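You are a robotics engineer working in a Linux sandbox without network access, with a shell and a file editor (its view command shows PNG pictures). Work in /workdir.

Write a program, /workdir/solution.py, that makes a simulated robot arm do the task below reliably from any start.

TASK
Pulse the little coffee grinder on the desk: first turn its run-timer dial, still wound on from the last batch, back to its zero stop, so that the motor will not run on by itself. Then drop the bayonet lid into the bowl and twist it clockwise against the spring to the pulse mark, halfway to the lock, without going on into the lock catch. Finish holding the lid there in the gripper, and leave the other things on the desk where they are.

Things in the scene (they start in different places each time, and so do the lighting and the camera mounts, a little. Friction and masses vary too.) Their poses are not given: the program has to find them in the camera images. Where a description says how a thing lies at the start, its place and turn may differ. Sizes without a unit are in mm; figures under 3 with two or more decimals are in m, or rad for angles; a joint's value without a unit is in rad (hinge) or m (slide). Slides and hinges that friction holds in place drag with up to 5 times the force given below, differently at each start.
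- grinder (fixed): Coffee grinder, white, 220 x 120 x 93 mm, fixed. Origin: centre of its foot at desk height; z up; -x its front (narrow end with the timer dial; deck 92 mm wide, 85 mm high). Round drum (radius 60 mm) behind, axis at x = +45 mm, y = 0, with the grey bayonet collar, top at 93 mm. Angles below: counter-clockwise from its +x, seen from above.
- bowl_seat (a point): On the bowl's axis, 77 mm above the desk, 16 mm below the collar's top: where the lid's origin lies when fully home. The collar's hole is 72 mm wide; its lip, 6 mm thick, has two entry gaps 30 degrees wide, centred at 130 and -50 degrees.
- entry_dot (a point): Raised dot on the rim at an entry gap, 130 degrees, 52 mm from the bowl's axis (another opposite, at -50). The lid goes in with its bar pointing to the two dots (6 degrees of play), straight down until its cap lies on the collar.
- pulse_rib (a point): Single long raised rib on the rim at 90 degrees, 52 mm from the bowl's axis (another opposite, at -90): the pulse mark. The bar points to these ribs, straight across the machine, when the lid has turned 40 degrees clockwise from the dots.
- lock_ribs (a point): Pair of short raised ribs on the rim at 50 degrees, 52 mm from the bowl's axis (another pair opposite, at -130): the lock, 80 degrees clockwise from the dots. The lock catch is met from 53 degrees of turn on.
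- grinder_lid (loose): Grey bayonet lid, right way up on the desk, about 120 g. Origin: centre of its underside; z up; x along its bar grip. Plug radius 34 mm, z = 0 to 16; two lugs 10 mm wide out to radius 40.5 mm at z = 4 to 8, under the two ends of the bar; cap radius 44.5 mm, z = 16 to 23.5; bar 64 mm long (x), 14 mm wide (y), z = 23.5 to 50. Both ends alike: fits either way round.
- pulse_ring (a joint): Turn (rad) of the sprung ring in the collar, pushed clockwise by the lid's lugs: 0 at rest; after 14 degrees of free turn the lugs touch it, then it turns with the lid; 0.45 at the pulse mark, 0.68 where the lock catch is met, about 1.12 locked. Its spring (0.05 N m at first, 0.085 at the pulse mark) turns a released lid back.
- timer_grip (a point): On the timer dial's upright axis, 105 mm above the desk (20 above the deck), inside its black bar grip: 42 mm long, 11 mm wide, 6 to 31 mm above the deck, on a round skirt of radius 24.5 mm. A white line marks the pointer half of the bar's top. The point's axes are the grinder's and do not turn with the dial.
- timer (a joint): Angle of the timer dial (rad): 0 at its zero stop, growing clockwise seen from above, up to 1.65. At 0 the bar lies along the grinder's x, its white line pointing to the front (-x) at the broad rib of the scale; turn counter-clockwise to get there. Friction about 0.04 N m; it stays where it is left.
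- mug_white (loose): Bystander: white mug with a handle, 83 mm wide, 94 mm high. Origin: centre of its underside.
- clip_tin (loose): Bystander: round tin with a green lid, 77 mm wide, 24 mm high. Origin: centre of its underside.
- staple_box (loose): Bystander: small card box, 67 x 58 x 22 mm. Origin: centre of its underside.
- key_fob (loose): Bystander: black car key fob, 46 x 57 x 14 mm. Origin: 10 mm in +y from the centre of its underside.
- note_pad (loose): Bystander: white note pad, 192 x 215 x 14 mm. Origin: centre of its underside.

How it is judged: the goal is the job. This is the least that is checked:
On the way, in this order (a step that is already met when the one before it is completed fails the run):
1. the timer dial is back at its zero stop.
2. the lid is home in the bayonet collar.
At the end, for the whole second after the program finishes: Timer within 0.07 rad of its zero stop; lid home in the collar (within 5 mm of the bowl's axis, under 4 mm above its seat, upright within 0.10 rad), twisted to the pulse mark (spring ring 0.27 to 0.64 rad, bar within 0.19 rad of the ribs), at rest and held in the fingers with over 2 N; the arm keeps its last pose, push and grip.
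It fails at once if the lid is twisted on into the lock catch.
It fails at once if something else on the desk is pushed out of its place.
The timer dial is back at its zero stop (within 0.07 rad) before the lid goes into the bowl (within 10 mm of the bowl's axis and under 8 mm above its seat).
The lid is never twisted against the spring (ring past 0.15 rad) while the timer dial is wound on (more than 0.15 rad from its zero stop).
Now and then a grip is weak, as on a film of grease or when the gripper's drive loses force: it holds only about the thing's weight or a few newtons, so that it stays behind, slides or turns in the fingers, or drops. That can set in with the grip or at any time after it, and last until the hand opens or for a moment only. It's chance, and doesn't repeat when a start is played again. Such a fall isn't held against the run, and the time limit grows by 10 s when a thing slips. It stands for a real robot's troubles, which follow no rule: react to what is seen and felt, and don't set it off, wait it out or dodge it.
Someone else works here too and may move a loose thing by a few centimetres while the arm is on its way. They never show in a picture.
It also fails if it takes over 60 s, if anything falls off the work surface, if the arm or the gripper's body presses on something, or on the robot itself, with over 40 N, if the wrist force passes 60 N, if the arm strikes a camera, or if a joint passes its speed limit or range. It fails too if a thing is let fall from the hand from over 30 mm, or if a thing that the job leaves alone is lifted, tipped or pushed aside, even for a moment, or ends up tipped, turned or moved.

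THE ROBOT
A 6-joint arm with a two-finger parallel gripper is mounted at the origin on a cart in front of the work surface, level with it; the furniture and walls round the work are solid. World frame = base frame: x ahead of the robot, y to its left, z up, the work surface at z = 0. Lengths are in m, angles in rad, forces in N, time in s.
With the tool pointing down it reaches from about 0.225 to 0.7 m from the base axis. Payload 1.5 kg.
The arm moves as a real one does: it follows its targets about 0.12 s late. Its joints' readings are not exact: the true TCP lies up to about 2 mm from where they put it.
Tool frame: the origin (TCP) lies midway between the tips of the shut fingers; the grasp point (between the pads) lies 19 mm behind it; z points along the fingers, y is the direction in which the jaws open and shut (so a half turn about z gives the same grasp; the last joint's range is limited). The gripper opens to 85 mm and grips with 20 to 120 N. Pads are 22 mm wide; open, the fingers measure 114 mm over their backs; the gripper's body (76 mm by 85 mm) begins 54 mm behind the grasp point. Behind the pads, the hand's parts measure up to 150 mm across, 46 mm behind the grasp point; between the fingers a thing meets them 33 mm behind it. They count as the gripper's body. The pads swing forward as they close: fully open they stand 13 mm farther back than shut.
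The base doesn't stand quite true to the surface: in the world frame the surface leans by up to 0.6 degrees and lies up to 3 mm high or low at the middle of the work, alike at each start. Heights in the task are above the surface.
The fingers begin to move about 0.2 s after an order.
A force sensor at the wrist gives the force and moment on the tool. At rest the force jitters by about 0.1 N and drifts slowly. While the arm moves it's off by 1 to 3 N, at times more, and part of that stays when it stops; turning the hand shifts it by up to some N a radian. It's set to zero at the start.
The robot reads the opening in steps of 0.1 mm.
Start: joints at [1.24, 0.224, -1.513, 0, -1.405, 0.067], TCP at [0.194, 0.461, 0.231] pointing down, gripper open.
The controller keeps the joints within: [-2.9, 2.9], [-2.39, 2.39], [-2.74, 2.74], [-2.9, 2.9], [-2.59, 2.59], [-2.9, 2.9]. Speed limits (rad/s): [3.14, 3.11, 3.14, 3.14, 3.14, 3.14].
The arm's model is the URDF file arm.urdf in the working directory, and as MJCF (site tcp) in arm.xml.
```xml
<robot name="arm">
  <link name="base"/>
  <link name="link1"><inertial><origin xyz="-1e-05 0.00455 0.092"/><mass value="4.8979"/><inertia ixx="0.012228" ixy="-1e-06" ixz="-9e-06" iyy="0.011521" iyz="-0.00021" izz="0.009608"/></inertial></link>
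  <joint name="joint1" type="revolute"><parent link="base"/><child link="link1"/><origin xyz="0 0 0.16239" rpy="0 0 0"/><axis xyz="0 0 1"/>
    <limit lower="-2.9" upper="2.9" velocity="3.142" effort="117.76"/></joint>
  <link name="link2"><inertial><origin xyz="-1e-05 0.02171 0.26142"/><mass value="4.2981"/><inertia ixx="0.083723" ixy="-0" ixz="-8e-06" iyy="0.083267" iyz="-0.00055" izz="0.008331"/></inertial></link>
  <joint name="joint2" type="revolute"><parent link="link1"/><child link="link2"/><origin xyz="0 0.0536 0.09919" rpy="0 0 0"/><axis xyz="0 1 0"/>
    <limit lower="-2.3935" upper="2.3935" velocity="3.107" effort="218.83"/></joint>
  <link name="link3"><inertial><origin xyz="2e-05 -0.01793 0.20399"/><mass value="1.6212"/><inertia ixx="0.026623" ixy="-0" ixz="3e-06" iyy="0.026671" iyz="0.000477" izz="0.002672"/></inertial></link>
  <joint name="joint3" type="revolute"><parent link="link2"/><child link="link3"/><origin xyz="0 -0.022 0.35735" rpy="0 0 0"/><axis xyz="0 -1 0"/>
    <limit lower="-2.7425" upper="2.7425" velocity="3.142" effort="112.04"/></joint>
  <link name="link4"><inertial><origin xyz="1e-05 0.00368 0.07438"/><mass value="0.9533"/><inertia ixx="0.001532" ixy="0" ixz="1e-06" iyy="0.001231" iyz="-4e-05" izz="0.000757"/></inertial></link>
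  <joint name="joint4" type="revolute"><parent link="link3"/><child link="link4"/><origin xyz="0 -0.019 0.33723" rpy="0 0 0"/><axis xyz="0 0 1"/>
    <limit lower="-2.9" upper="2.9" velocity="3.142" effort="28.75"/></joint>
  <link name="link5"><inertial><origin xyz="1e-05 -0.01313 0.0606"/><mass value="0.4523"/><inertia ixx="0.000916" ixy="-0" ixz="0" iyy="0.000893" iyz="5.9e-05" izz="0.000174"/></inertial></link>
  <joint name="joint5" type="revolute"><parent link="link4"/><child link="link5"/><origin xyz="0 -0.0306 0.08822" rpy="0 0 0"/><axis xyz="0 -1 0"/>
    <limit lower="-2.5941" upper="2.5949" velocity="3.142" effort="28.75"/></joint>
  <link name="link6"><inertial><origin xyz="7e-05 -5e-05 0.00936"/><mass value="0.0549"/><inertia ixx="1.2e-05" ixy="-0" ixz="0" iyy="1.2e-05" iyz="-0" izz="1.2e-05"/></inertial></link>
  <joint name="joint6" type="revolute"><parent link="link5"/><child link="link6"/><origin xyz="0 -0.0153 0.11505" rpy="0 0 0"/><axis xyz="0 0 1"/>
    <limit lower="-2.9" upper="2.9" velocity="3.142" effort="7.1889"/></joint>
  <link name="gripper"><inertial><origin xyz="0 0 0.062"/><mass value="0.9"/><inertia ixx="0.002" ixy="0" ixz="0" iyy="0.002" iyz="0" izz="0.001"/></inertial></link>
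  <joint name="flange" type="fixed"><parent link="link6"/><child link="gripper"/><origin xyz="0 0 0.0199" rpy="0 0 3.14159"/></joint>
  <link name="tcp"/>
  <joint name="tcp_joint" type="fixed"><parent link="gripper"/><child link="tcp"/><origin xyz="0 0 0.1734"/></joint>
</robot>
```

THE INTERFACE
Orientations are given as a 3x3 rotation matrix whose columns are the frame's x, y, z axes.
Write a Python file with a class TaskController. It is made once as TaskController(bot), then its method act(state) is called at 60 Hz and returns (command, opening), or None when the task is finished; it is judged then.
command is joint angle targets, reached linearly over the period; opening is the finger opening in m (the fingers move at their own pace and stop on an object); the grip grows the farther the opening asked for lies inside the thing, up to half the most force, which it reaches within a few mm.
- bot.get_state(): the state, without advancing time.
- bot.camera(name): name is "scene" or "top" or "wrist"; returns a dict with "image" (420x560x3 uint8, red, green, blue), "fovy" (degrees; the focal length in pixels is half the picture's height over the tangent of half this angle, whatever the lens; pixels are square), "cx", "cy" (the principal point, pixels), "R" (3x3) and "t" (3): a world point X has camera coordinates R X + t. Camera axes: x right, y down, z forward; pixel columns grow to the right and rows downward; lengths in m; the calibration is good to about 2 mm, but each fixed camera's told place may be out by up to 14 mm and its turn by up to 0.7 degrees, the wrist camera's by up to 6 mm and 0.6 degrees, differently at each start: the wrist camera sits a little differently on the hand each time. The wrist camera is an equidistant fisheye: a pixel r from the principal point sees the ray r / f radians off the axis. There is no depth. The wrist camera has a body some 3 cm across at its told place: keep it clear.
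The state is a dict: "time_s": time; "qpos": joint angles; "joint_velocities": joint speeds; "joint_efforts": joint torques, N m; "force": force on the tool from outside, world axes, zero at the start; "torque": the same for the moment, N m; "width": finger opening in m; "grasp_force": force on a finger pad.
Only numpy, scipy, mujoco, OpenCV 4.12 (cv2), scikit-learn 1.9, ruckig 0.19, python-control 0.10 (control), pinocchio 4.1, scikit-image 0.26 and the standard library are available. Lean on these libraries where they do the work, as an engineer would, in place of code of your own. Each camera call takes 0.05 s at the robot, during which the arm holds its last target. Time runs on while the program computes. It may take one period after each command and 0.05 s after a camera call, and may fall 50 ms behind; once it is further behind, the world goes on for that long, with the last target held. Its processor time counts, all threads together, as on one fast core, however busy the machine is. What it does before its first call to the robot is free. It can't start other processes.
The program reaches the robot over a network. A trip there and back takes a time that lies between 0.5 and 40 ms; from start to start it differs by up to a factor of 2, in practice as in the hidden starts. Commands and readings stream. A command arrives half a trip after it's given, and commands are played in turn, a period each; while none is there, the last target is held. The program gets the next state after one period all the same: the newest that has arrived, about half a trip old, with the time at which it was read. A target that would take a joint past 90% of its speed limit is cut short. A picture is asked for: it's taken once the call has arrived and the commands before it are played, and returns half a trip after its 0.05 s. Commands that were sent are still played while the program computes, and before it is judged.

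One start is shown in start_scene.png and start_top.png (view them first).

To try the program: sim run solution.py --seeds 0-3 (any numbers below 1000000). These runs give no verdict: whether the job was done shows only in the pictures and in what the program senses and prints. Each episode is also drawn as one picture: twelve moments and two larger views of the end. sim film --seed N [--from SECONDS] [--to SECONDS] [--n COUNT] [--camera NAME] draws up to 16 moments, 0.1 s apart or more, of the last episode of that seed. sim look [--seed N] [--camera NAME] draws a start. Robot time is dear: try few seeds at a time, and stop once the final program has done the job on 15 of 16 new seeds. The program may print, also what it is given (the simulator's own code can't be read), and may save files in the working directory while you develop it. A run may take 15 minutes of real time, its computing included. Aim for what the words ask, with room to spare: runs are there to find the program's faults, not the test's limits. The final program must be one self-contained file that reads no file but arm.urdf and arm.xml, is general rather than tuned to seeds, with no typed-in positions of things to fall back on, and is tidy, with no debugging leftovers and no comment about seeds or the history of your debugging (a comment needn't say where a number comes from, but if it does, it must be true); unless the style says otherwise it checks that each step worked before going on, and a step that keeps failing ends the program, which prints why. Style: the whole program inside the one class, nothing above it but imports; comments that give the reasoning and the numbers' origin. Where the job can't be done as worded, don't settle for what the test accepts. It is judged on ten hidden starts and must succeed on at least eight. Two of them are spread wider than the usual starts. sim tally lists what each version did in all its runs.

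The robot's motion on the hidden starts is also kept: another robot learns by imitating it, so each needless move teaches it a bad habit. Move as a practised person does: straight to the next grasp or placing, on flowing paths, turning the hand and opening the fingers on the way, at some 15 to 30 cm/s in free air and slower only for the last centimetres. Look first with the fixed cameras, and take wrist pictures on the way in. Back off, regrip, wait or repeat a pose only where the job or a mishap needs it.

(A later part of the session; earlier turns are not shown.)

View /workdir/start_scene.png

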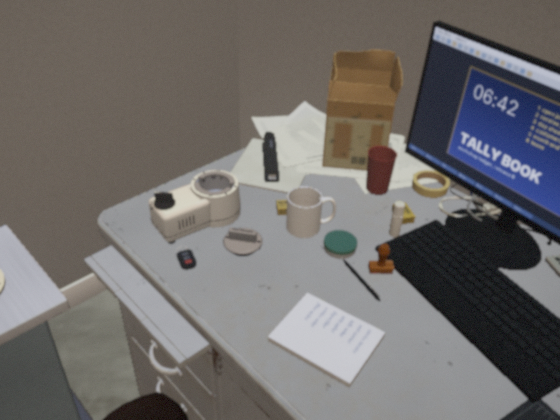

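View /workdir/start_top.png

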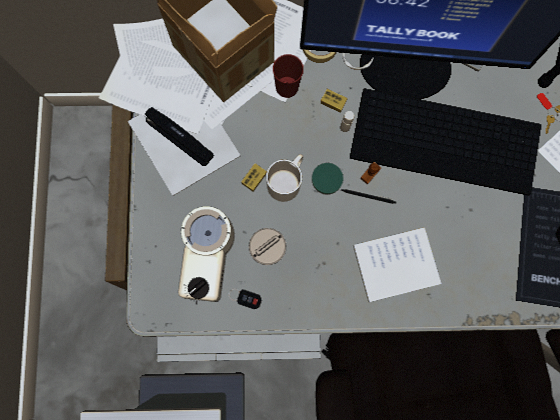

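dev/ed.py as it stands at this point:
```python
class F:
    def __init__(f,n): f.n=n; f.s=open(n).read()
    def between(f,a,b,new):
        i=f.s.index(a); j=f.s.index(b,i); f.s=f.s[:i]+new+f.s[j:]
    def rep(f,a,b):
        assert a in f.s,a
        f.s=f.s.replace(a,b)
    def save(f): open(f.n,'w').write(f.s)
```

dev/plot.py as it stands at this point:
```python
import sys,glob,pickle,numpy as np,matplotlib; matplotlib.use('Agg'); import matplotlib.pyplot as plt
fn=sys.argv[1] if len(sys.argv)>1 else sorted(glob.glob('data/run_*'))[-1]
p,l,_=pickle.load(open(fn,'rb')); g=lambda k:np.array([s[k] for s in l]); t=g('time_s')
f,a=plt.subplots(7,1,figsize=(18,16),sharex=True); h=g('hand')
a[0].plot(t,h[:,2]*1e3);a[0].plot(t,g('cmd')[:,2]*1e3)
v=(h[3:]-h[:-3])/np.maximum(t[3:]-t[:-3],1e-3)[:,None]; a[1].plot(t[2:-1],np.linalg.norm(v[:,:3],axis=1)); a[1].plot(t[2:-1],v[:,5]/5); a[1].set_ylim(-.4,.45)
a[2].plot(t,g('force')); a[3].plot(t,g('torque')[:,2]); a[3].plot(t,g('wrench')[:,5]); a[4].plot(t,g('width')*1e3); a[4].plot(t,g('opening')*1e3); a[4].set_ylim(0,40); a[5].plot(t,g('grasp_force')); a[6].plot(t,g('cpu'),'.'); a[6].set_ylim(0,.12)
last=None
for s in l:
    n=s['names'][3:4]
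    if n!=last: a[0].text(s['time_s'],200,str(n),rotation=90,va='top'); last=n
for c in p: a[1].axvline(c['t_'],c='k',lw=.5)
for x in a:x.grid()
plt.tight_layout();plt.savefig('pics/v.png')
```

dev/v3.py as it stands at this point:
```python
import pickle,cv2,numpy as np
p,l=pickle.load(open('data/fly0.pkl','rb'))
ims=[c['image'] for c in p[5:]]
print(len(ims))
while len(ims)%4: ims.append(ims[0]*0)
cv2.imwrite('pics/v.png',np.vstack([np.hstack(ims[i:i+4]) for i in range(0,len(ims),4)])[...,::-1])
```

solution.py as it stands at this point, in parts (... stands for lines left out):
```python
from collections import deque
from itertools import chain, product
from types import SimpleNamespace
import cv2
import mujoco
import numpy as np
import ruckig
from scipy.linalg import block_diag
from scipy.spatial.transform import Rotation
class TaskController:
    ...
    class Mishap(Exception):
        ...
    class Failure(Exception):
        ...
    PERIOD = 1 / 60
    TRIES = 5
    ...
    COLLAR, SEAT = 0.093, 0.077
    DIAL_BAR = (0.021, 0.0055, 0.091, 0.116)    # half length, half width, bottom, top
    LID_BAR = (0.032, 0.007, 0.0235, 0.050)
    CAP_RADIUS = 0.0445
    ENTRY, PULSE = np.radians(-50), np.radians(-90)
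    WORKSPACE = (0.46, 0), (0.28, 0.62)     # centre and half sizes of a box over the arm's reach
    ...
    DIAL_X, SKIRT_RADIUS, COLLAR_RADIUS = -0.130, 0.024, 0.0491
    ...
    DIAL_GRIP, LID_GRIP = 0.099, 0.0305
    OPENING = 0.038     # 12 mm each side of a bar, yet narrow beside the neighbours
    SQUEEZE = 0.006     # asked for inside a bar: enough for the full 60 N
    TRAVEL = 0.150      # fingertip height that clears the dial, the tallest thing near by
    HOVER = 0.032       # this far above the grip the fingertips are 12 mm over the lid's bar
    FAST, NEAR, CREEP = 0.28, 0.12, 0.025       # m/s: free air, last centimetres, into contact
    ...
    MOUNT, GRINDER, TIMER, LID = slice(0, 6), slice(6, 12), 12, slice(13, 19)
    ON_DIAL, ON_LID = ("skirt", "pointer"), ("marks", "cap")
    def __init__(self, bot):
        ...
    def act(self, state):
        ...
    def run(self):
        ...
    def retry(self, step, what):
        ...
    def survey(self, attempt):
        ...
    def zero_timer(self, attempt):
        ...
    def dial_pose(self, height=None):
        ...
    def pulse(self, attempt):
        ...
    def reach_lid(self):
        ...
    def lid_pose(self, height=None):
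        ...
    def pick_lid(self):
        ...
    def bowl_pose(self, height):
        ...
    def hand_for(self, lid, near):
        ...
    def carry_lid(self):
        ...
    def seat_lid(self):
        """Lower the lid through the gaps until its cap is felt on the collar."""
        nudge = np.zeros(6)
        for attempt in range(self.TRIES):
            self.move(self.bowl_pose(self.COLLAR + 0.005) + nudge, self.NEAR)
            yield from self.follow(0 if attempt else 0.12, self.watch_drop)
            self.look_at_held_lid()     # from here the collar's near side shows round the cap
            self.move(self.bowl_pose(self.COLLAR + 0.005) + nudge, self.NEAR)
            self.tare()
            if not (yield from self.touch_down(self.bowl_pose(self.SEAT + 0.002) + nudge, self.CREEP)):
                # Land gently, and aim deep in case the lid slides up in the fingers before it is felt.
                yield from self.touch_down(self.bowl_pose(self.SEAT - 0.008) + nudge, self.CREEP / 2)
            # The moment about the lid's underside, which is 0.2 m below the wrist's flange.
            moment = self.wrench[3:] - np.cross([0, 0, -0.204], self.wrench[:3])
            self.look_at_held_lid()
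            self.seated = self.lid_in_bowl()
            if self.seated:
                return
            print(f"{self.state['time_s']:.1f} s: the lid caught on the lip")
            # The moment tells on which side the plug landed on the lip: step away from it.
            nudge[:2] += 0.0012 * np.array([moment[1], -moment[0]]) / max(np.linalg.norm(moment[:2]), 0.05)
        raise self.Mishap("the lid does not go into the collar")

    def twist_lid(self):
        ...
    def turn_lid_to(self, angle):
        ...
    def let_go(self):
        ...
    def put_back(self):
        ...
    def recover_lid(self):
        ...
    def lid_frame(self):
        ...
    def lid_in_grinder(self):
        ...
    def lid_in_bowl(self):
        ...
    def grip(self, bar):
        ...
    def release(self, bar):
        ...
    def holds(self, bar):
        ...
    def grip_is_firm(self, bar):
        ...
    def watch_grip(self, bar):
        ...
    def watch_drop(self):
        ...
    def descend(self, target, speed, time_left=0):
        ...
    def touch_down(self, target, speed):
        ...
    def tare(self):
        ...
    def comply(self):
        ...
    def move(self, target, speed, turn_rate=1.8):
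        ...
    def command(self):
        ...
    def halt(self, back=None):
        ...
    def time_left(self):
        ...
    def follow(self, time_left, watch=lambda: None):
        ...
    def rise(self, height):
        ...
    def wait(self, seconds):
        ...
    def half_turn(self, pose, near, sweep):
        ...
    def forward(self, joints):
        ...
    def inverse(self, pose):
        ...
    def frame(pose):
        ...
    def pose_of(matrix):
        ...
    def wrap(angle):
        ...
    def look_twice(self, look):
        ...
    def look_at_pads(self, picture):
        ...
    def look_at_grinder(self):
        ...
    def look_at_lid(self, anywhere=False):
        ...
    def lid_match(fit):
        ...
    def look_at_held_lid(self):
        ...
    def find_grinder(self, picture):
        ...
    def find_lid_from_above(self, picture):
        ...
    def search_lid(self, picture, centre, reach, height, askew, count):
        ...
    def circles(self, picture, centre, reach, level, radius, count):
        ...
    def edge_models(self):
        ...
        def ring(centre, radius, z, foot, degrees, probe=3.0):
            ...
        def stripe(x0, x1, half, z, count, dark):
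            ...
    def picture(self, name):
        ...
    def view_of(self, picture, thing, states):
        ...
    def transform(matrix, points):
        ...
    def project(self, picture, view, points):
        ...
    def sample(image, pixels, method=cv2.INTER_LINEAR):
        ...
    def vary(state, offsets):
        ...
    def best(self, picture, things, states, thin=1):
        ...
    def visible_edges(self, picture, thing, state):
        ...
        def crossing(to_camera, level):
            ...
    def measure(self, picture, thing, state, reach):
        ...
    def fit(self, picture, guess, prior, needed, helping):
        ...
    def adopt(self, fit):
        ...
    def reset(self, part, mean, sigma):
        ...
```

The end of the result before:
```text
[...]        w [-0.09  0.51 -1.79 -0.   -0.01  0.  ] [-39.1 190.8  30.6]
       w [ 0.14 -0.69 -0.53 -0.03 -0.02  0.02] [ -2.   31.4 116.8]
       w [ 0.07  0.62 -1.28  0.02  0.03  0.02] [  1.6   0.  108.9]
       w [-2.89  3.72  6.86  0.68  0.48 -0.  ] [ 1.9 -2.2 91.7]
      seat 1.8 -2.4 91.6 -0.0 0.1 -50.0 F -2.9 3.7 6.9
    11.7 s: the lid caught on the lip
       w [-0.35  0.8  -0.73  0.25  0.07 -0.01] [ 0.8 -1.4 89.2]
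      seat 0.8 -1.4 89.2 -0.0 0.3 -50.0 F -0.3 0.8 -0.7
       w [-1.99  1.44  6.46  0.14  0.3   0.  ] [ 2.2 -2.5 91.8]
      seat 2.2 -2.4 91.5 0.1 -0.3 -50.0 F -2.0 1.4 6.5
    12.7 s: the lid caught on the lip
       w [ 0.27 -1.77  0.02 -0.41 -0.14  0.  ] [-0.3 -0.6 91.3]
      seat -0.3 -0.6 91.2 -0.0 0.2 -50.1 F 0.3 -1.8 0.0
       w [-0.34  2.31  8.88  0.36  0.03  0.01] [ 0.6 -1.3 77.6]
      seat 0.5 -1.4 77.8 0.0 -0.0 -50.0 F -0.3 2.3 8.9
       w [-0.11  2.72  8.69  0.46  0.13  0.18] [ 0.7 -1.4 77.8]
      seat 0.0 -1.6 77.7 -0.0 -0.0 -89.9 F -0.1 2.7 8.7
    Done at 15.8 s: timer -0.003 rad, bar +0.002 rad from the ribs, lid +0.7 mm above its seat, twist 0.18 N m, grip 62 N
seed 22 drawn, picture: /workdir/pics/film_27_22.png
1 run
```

```bash
cd /workdir; cat > dev/edit12.py <<'E'
from ed import F
f=F('solution.py'); rep=f.rep
rep('''            yield from self.follow(0 if attempt else 0.12, self.watch_drop)
''','''            yield from self.follow(0.12, self.watch_drop)
            if attempt:
                yield from self.wait(0.35)      # until the lagging arm has lifted it off the lip
''')
f.save()
E
PYTHONPATH=dev python dev/edit12.py; sim run solution.py --seeds 100-107 | cut -c1-220
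```

```text
seed 100: ran (13.95 s, 0.05 s of it while the program computed)
  peaks (forces smoothed over 0.04 s; joint_speed as a share of its limit): {'wrist_N': 31.38, 'joint_speed': 0.48}
  printed:
    Done at 12.6 s: timer -0.009 rad, bar +0.004 rad from the ribs, lid +0.8 mm above its seat, twist 0.15 N m, grip 62 N
seed 101: ran (15.29 s, 0.06 s of it while the program computed)
  peaks (forces smoothed over 0.04 s; joint_speed as a share of its limit): {'wrist_N': 18.22, 'joint_speed': 0.43}
  printed:
    Done at 13.9 s: timer +0.001 rad, bar +0.004 rad from the ribs, lid +0.8 mm above its seat, twist 0.24 N m, grip 62 N
seed 102: ran (14.59 s, 0.06 s of it while the program computed)
  peaks (forces smoothed over 0.04 s; joint_speed as a share of its limit): {'wrist_N': 23.1, 'joint_speed': 0.43}; upsets: ['grinder_lid was moved 26 mm at 6.3 s']
  printed:
    Done at 13.2 s: timer -0.004 rad, bar +0.001 rad from the ribs, lid +0.5 mm above its seat, twist 0.12 N m, grip 48 N
seed 103: ran (14.97 s, 0.06 s of it while the program computed)
  peaks (forces smoothed over 0.04 s; joint_speed as a share of its limit): {'wrist_N': 30.28, 'joint_speed': 0.47}; upsets: ['grinder_lid was moved 18 mm at 6.6 s']
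  printed:
    Done at 13.6 s: timer -0.003 rad, bar +0.000 rad from the ribs, lid +0.8 mm above its seat, twist 0.15 N m, grip 62 N
seed 104: ran (14.68 s, 0.05 s of it while the program computed)
  peaks (forces smoothed over 0.04 s; joint_speed as a share of its limit): {'wrist_N': 24.68, 'joint_speed': 0.43}
  printed:
    Done at 13.3 s: timer -0.009 rad, bar +0.001 rad from the ribs, lid +1.2 mm above its seat, twist 0.15 N m, grip 62 N
seed 105: ran (14.69 s)
  peaks (forces smoothed over 0.04 s; joint_speed as a share of its limit): {'wrist_N': 15.11, 'joint_speed': 0.43}; upsets: ['grinder_lid was moved 29 mm at 6.9 s']
  printed:
    Done at 13.3 s: timer -0.011 rad, bar +0.001 rad from the ribs, lid +1.4 mm above its seat, twist 0.23 N m, grip 62 N
seed 106: ran (18.79 s, 0.11 s of it while the program computed)
  peaks (forces smoothed over 0.04 s; joint_speed as a share of its limit): {'wrist_N': 12.61, 'joint_speed': 0.66}
  printed:
    9.8 s, bringing the lid to the pulse mark: the grip has gone weak
    Done at 17.4 s: timer +0.003 rad, bar +0.003 rad from the ribs, lid +0.5 mm above its seat, twist 0.13 N m, grip 61 N
seed 107: ran (16.63 s, 0.12 s of it while the program computed)
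  peaks (forces smoothed over 0.04 s; joint_speed as a share of its limit): {'wrist_N': 26.11, 'joint_speed': 0.57}
  printed:
    8.7 s, bringing the lid to the pulse mark: the grip has gone weak
    Done at 15.3 s: timer -0.002 rad, bar +0.003 rad from the ribs, lid +1.0 mm above its seat, twist 0.13 N m, grip 62 N
seed 100 drawn, picture: /workdir/pics/film_35_100.png
seed 101 drawn, picture: /workdir/pics/film_35_101.png
seed 102 drawn, picture: /workdir/pics/film_35_102.png
seed 103 drawn, picture: /workdir/pics/film_35_103.png
seed 104 drawn, picture: /workdir/pics/film_35_104.png
seed 105 drawn, picture: /workdir/pics/film_35_105.png
seed 106 drawn, picture: /workdir/pics/film_35_106.png
seed 107 drawn, picture: /workdir/pics/film_35_107.png
8 run
```

View /workdir/pics/film_35_106.png

```bash
cd /workdir; cat > dev/ends.py <<'E'
import sys,cv2,numpy as np
ims=[]
for f in sys.argv[1:]:
    im=cv2.imread(f)[675:]; e=np.hstack([im[60:360,100:560],im[130:430,700:1100]]); cv2.putText(e,f.split('_')[-1],(5,20),0,.7,(0,255,255),2); ims.append(e)
cv2.imwrite('pics/v.png',np.vstack([np.hstack(ims[i:i+2]) for i in range(0,len(ims),2)]))
E
python dev/ends.py pics/film_35_*
```

View /workdir/pics/v.png

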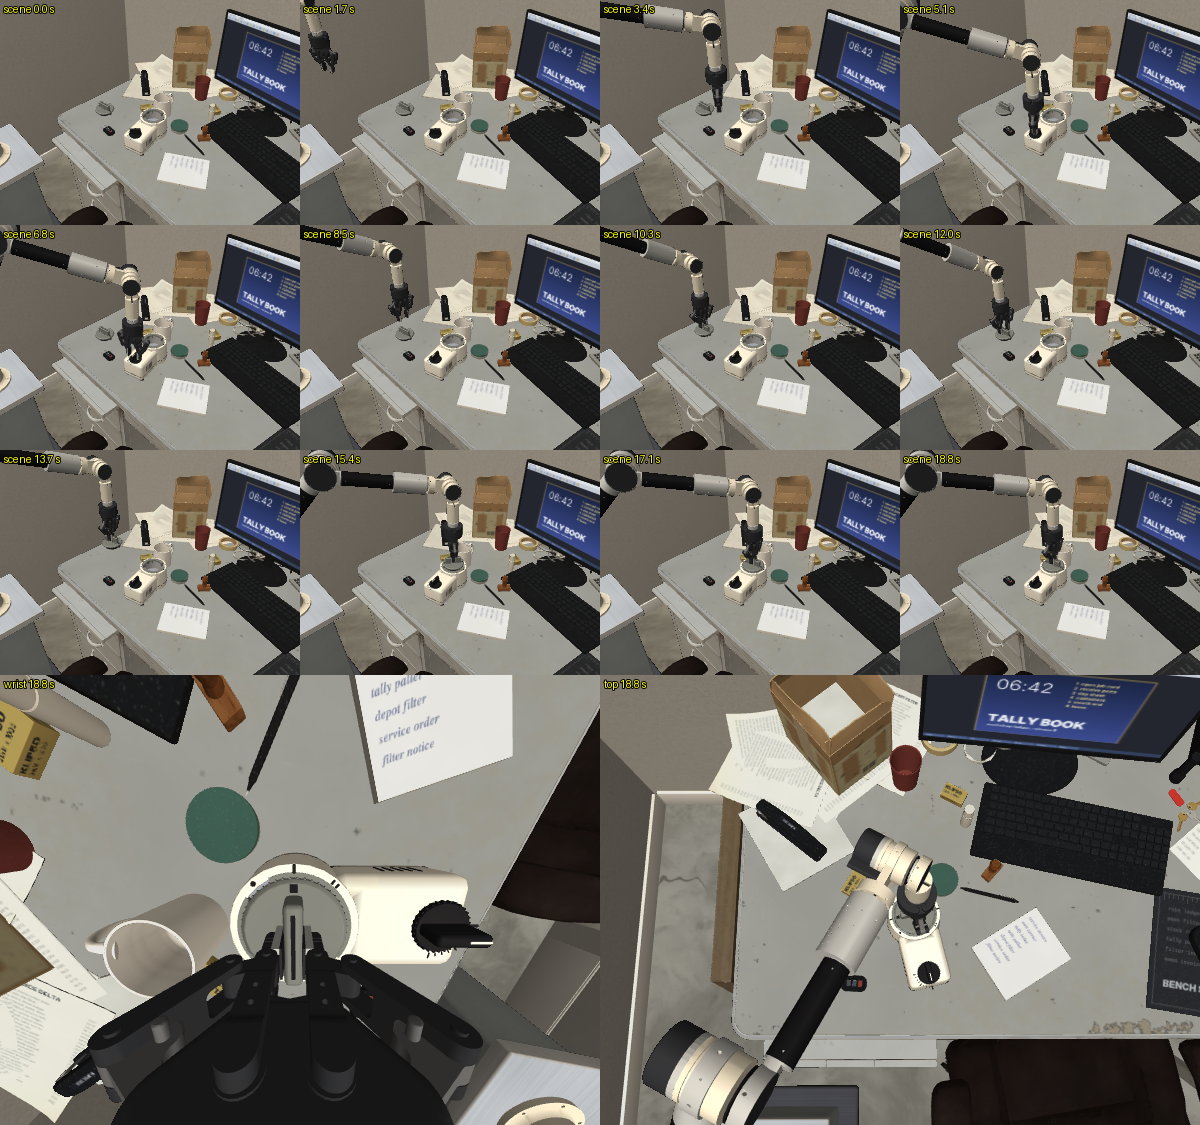

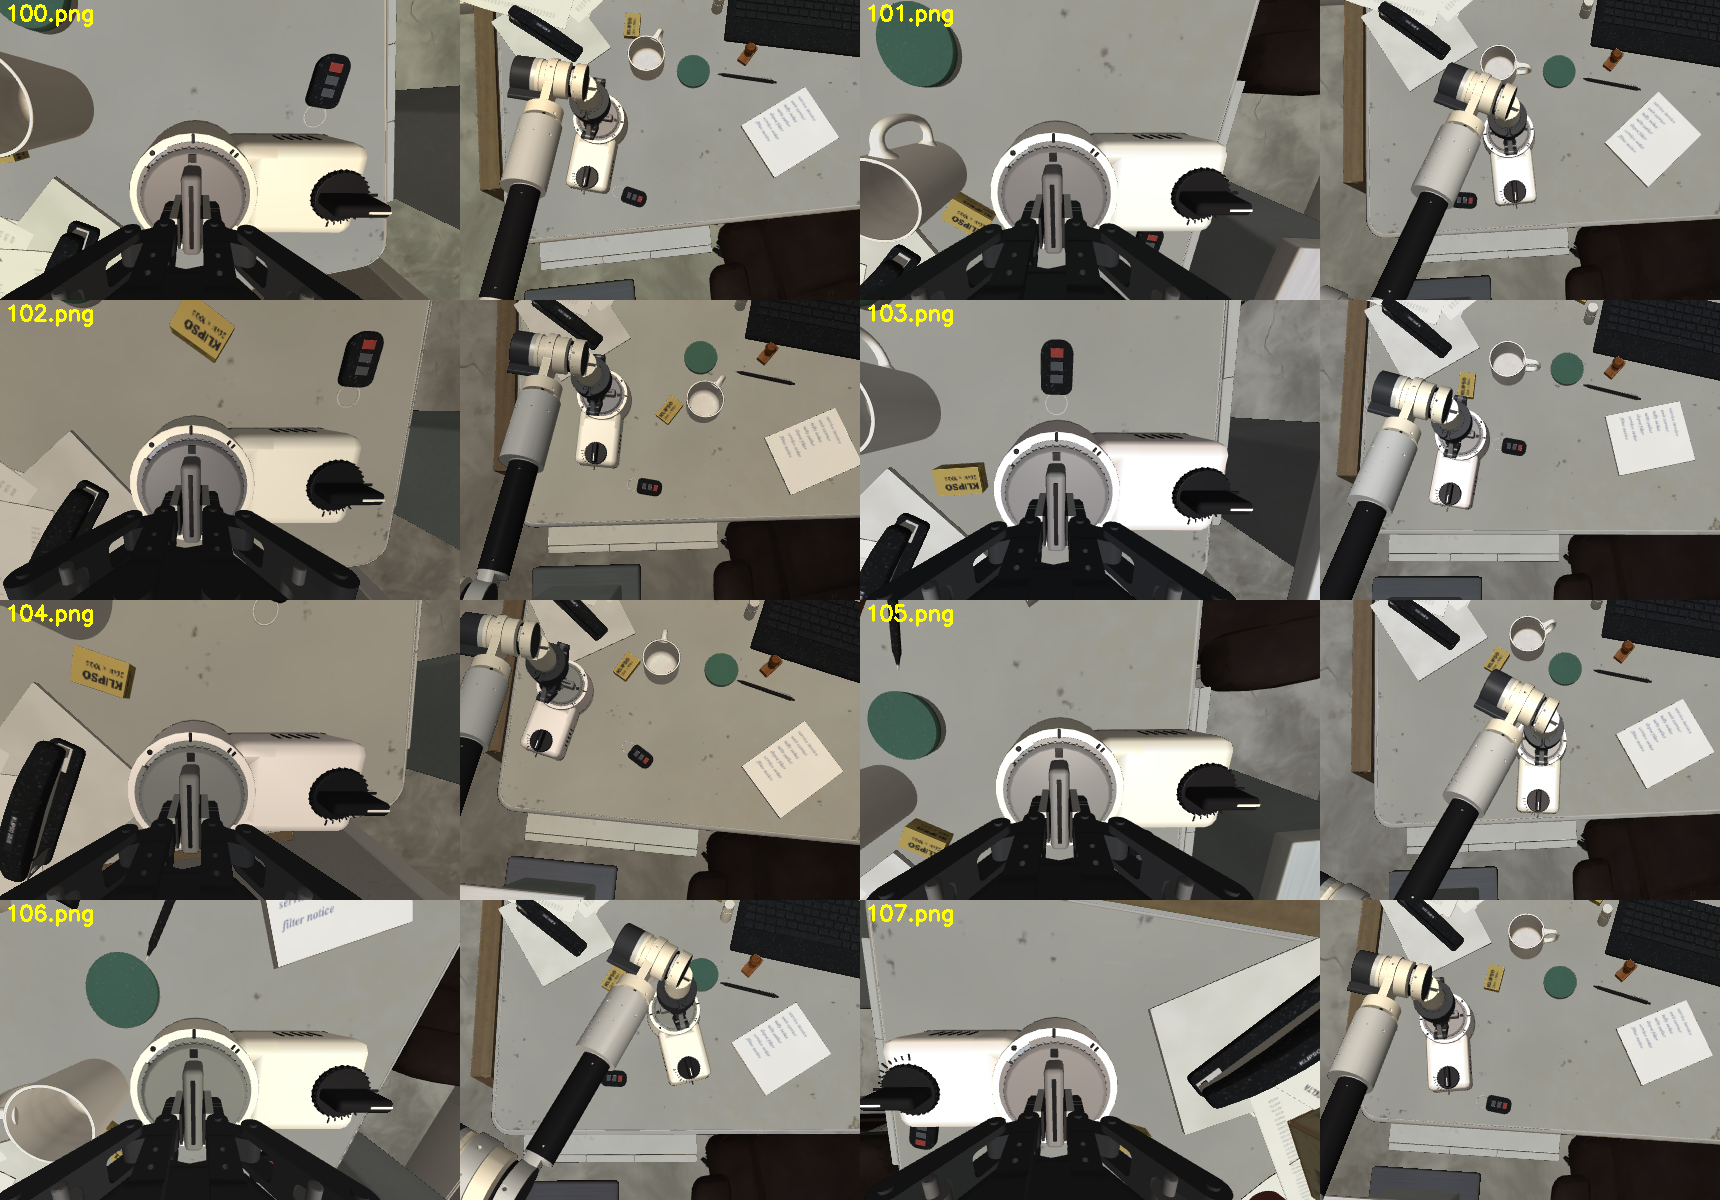

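```bash
cd /workdir; sim run dev/wrap.py --seeds 102 | grep -E "Done|peaks"; sim run dev/wrap.py --seeds 100 | grep -E "Done|peaks"; python dev/plot.py
```

View /workdir/pics/v.png

```text
  peaks (forces smoothed over 0.04 s; joint_speed as a share of its limit): {'wrist_N': 24.31, 'joint_speed': 0.43}; upsets: ['grinder_lid was moved 26 mm at 6.3 s']
    Done at 13.2 s: timer -0.003 rad, bar +0.004 rad from the ribs, lid +0.8 mm above its seat, twist 0.15 N m, grip 62 N
  peaks (forces smoothed over 0.04 s; joint_speed as a share of its limit): {'wrist_N': 31.39, 'joint_speed': 0.48}
    Done at 12.9 s: timer -0.010 rad, bar +0.009 rad from the ribs, lid +1.2 mm above its seat, twist 0.22 N m, grip 24 N
```

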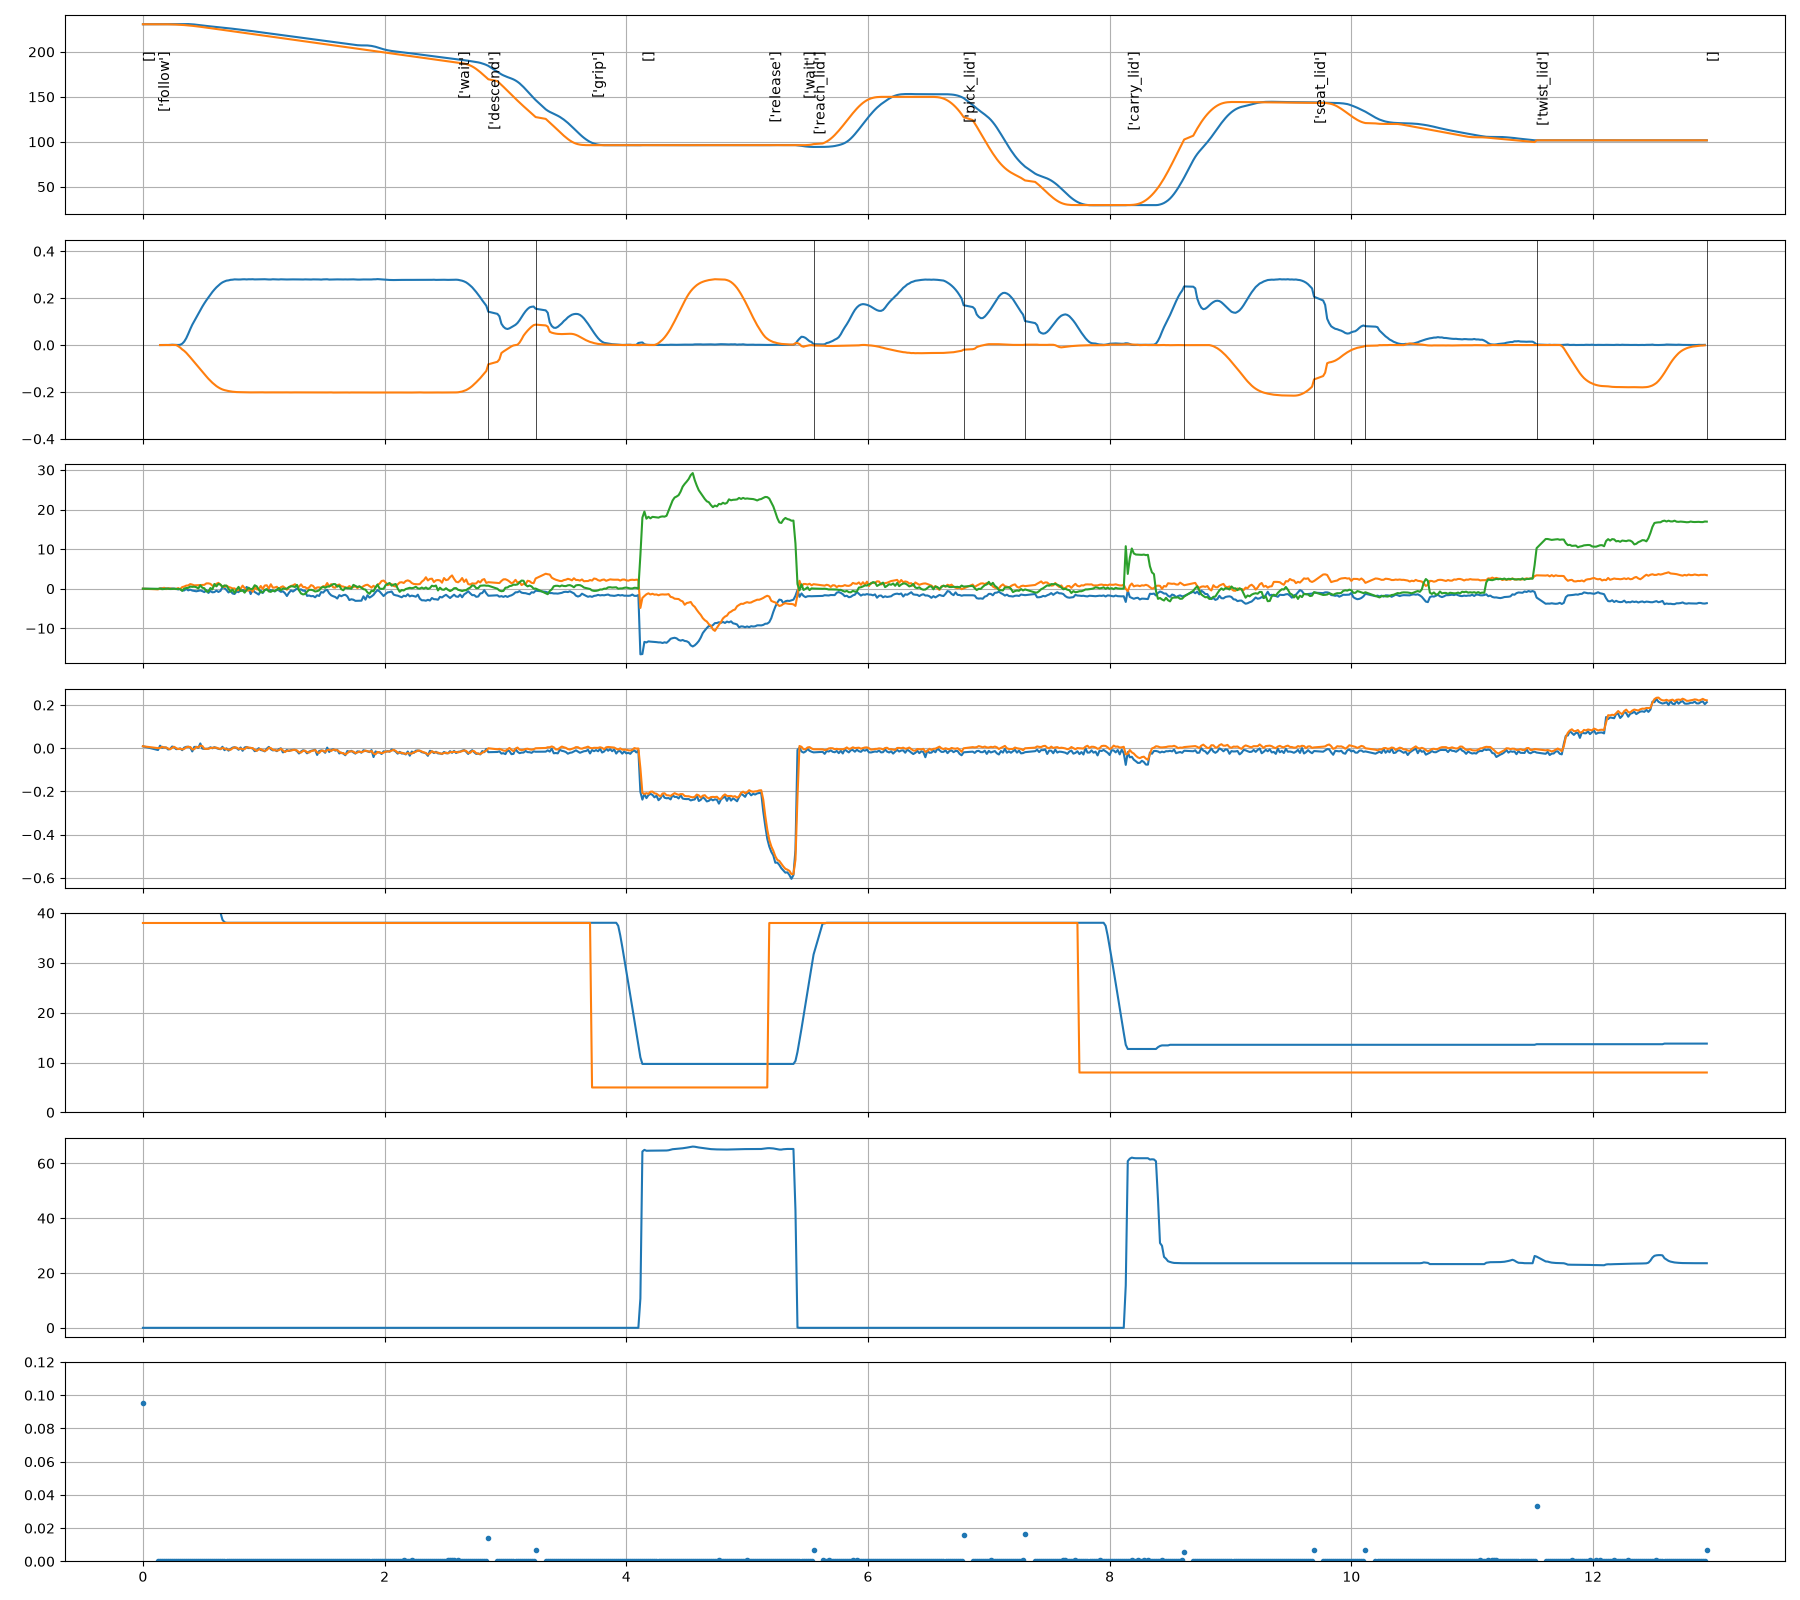

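```bash
cd /workdir; python - <<'E'
import pickle,numpy as np,glob
np.set_printoptions(precision=1,suppress=True,linewidth=170)
fs=sorted(glob.glob('data/run_*'))
p,l,_=pickle.load(open(fs[-1],'rb'))
for c in p[2:5]: print(round(c['t_'],2),c['x'][:3]*1e3,c['x'][6:9]*1e3,np.degrees(c['x'][9:13]),np.degrees(c['x0'][9:13]))
for s in l:
    if 3.5<s['time_s']<5.4 and round(s['time_s']*60)%5==0: print(round(s['time_s'],2),s['hand'][:3]*1e3,(s['cmd']-s['hand'])[:3]*1e3,np.degrees(s['cmd']-s['hand'])[3:],s['wrench'][:3],s['width'])
print()
for f in fs[-16:]:
    p,l,_=pickle.load(open(f,'rb')); d=[s for s in l if 'zero_timer' in s['names']]; i=[k for k,s in enumerate(d) if s['grasp_force']>0][0]; s=d[i-1]; y=s['hand'][5]; R=np.array([[np.cos(y),np.sin(y),0],[-np.sin(y),np.cos(y),0],[0,0,1]])
    air=[s['grasp_force'] for s in l if 'carry_lid' in s['names']]
    print('err',R@(s['cmd']-s['hand'])[:3]*1e3,'F',R@d[i+4]['wrench'][:3],'max',max(np.linalg.norm(s['wrench'][:3]) for s in d).round(0),'carry grip',np.array([air[0],np.median(air),min(air)]))
E
```

```text
2.86 [-0.4  2.4 -1.2] [ 565.1 -173.3   -1.4] [ -0.2  -0.1 -15.7  47.6] [  0.    0.  -15.7  55. ]
3.25 [-0.2  2.5 -1.1] [ 564.9 -169.2   -2.1] [ -0.1  -0.3 -15.5  45.8] [ -0.2  -0.1 -15.7  47.6]
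5.55 [-0.1  2.2 -0.9] [ 564.4 -171.    -0.1] [ -0.1  -0.1 -15.3  -0.5] [ -0.1  -0.3 -15.5  -1.5]
3.58 [ 440.2 -136.8  112.5] [ -1.    2.6 -14.5] [-0.   0.1  1.1] [-0.5  0.6  0.2] 0.038040000000000004
3.67 [ 438.9 -135.3  102.7] [ 0.3  1.  -6.4] [0.1 0.  0.3] [-0.7  0.1 -0.1] 0.038040000000000004
3.75 [ 438.3 -134.8   97.3] [ 0.9  0.5 -1.1] [ 0.2 -0.   0.1] [ 0.2  0.5 -0.5] 0.038040000000000004
3.83 [ 438.8 -134.8   96.2] [0.4 0.5 0. ] [0.1 0.  0. ] [0.3 0.1 0.1] 0.038040000000000004
3.92 [ 439.1 -134.8   96.3] [0.1 0.5 0. ] [ 0.1  0.  -0. ] [0.2 0.2 0.4] 0.038040000000000004
4.0 [ 439.2 -134.8   96.3] [-0.   0.5 -0. ] [ 0.1  0.1 -0. ] [0.2 0.2 0.3] 0.02844
4.08 [ 439.2 -134.7   96.3] [-0.1  0.5 -0. ] [ 0.   0.1 -0. ] [0.1 0.2 0.3] 0.015960000000000002
4.17 [ 438.7 -135.    96.3] [ 0.1  0.7 -0.1] [0.1 0.  0. ] [-11.6  -3.7  18.7] 0.00972
4.25 [ 438.7 -135.    96.3] [-0.2  0.7 -0.1] [0.1 0.  1. ] [-11.5  -3.5  18.1] 0.00972
4.33 [ 438.8 -135.    96.3] [-0.6  0.6 -0.1] [0.1 0.1 3.7] [-11.7  -3.5  18.4] 0.00972
4.42 [ 438.7 -135.    96.3] [-0.8  0.7 -0.1] [0.2 0.1 7.1] [-10.5  -4.6  23.2] 0.00972
4.5 [ 438.5 -135.1   96.3] [-1.   0.6 -0. ] [0.2 0.  9.6] [-11.3  -5.9  26.9] 0.00972
4.58 [ 438.4 -135.2   96.3] [-1.3  0.6 -0. ] [ 0.2  0.1 10.6] [-12.1  -7.   26.8] 0.00972
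4.67 [ 438.2 -135.2   96.3] [-1.3  0.4 -0. ] [ 0.3  0.1 10.9] [ -8.3 -10.2  22.4] 0.00972
4.75 [ 438.  -135.4   96.3] [-1.4  0.2 -0.1] [ 0.3  0.1 10.8] [ -6.7 -12.3  21. ] 0.00972
4.83 [ 437.9 -135.6   96.3] [-1.4  0.1 -0. ] [0.4 0.  9.9] [-6.5 -9.  21.7] 0.00972
4.92 [ 437.8 -135.9   96.3] [-1.4  0.2 -0.1] [0.4 0.  7.3] [-7.  -6.9 22.6] 0.00972
5.0 [ 437.7 -136.    96.3] [-1.5  0.2 -0. ] [ 0.4 -0.   3.8] [-7.7 -5.5 22.8] 0.00972
5.08 [ 437.7 -136.1   96.3] [-1.7  0.2 -0.1] [ 0.4 -0.   1.2] [-7.4 -4.9 22.5] 0.00972
5.17 [ 437.7 -136.2   96.3] [-1.8  0.2 -0. ] [ 0.4 -0.   0.1] [-6.9 -3.9 23.2] 0.00972
5.25 [ 437.6 -136.1   96.4] [-1.8  0.2 -0.1] [ 0.4 -0.  -0.2] [-2.1 -5.7 18.7] 0.00972
5.33 [ 437.6 -136.1   96.3] [-1.8  0.1 -0.1] [ 0.4 -0.  -0.3] [-1.2 -5.7 17.8] 0.00972

err [ 0.1 -0.3 -0.1] F [-2.1 -9.3 21.3] max 30.0 carry grip [60.8 61.  60.8]
err [-0.  -0.   0.2] F [-4.6  4.8 20.9] max 23.0 carry grip [60.5 60.  60. ]
err [-0.  -0.   0.2] F [-6.6 -2.4 12.6] max 22.0 carry grip [60.7 61.6  7.1]
err [-0.  -0.1  0.2] F [-8.1 -3.5 15.1] max 27.0 carry grip [61.  60.4 60.3]
err [-0.   0.   0.3] F [-4.5 -0.5  9.2] max 12.0 carry grip [61.2 60.6 60.6]
err [-0.1 -0.2 -0. ] F [-2.9 -1.1 12.1] max 26.0 carry grip [61.5 60.7 60.6]
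err [-0.2 -0.4 -0.1] F [ -3.1 -10.3  19.8] max 28.0 carry grip [60.9 61.  60.9]
err [-0.  -0.   0.2] F [-4.7 -0.4 12.1] max 22.0 carry grip [61.  60.8 60.8]
err [ 0.  -0.   0.3] F [-5.6 -2.3 12.5] max 23.0 carry grip [61.  60.8 60.8]
err [-0.1  0.   0.2] F [-4.4  0.4 10.3] max 13.0 carry grip [61.4 60.7  0. ]
err [-0.1 -0.1  0.1] F [-5.4 -6.3 13.1] max 27.0 carry grip [61.1 61.   0. ]
err [-0.1 -0.1  0.1] F [-5.  -0.5 12.1] max 16.0 carry grip [60.8 60.8  0. ]
err [-0.1 -0.2 -0. ] F [-2.9 -1.6 12.1] max 26.0 carry grip [61.3 60.8  0. ]
err [-0.1 -0.   0.2] F [-2.1 -0.4  9.1] max 13.0 carry grip [61.1 60.9 60.9]
err [-0.1 -0.3  0.1] F [-6.4 -4.1 13.9] max 25.0 carry grip [57.3 60.8 57.3]
err [-0.4  0.2  0. ] F [ -2.6 -11.7  18. ] max 32.0 carry grip [60.8 23.6 23.6]
```

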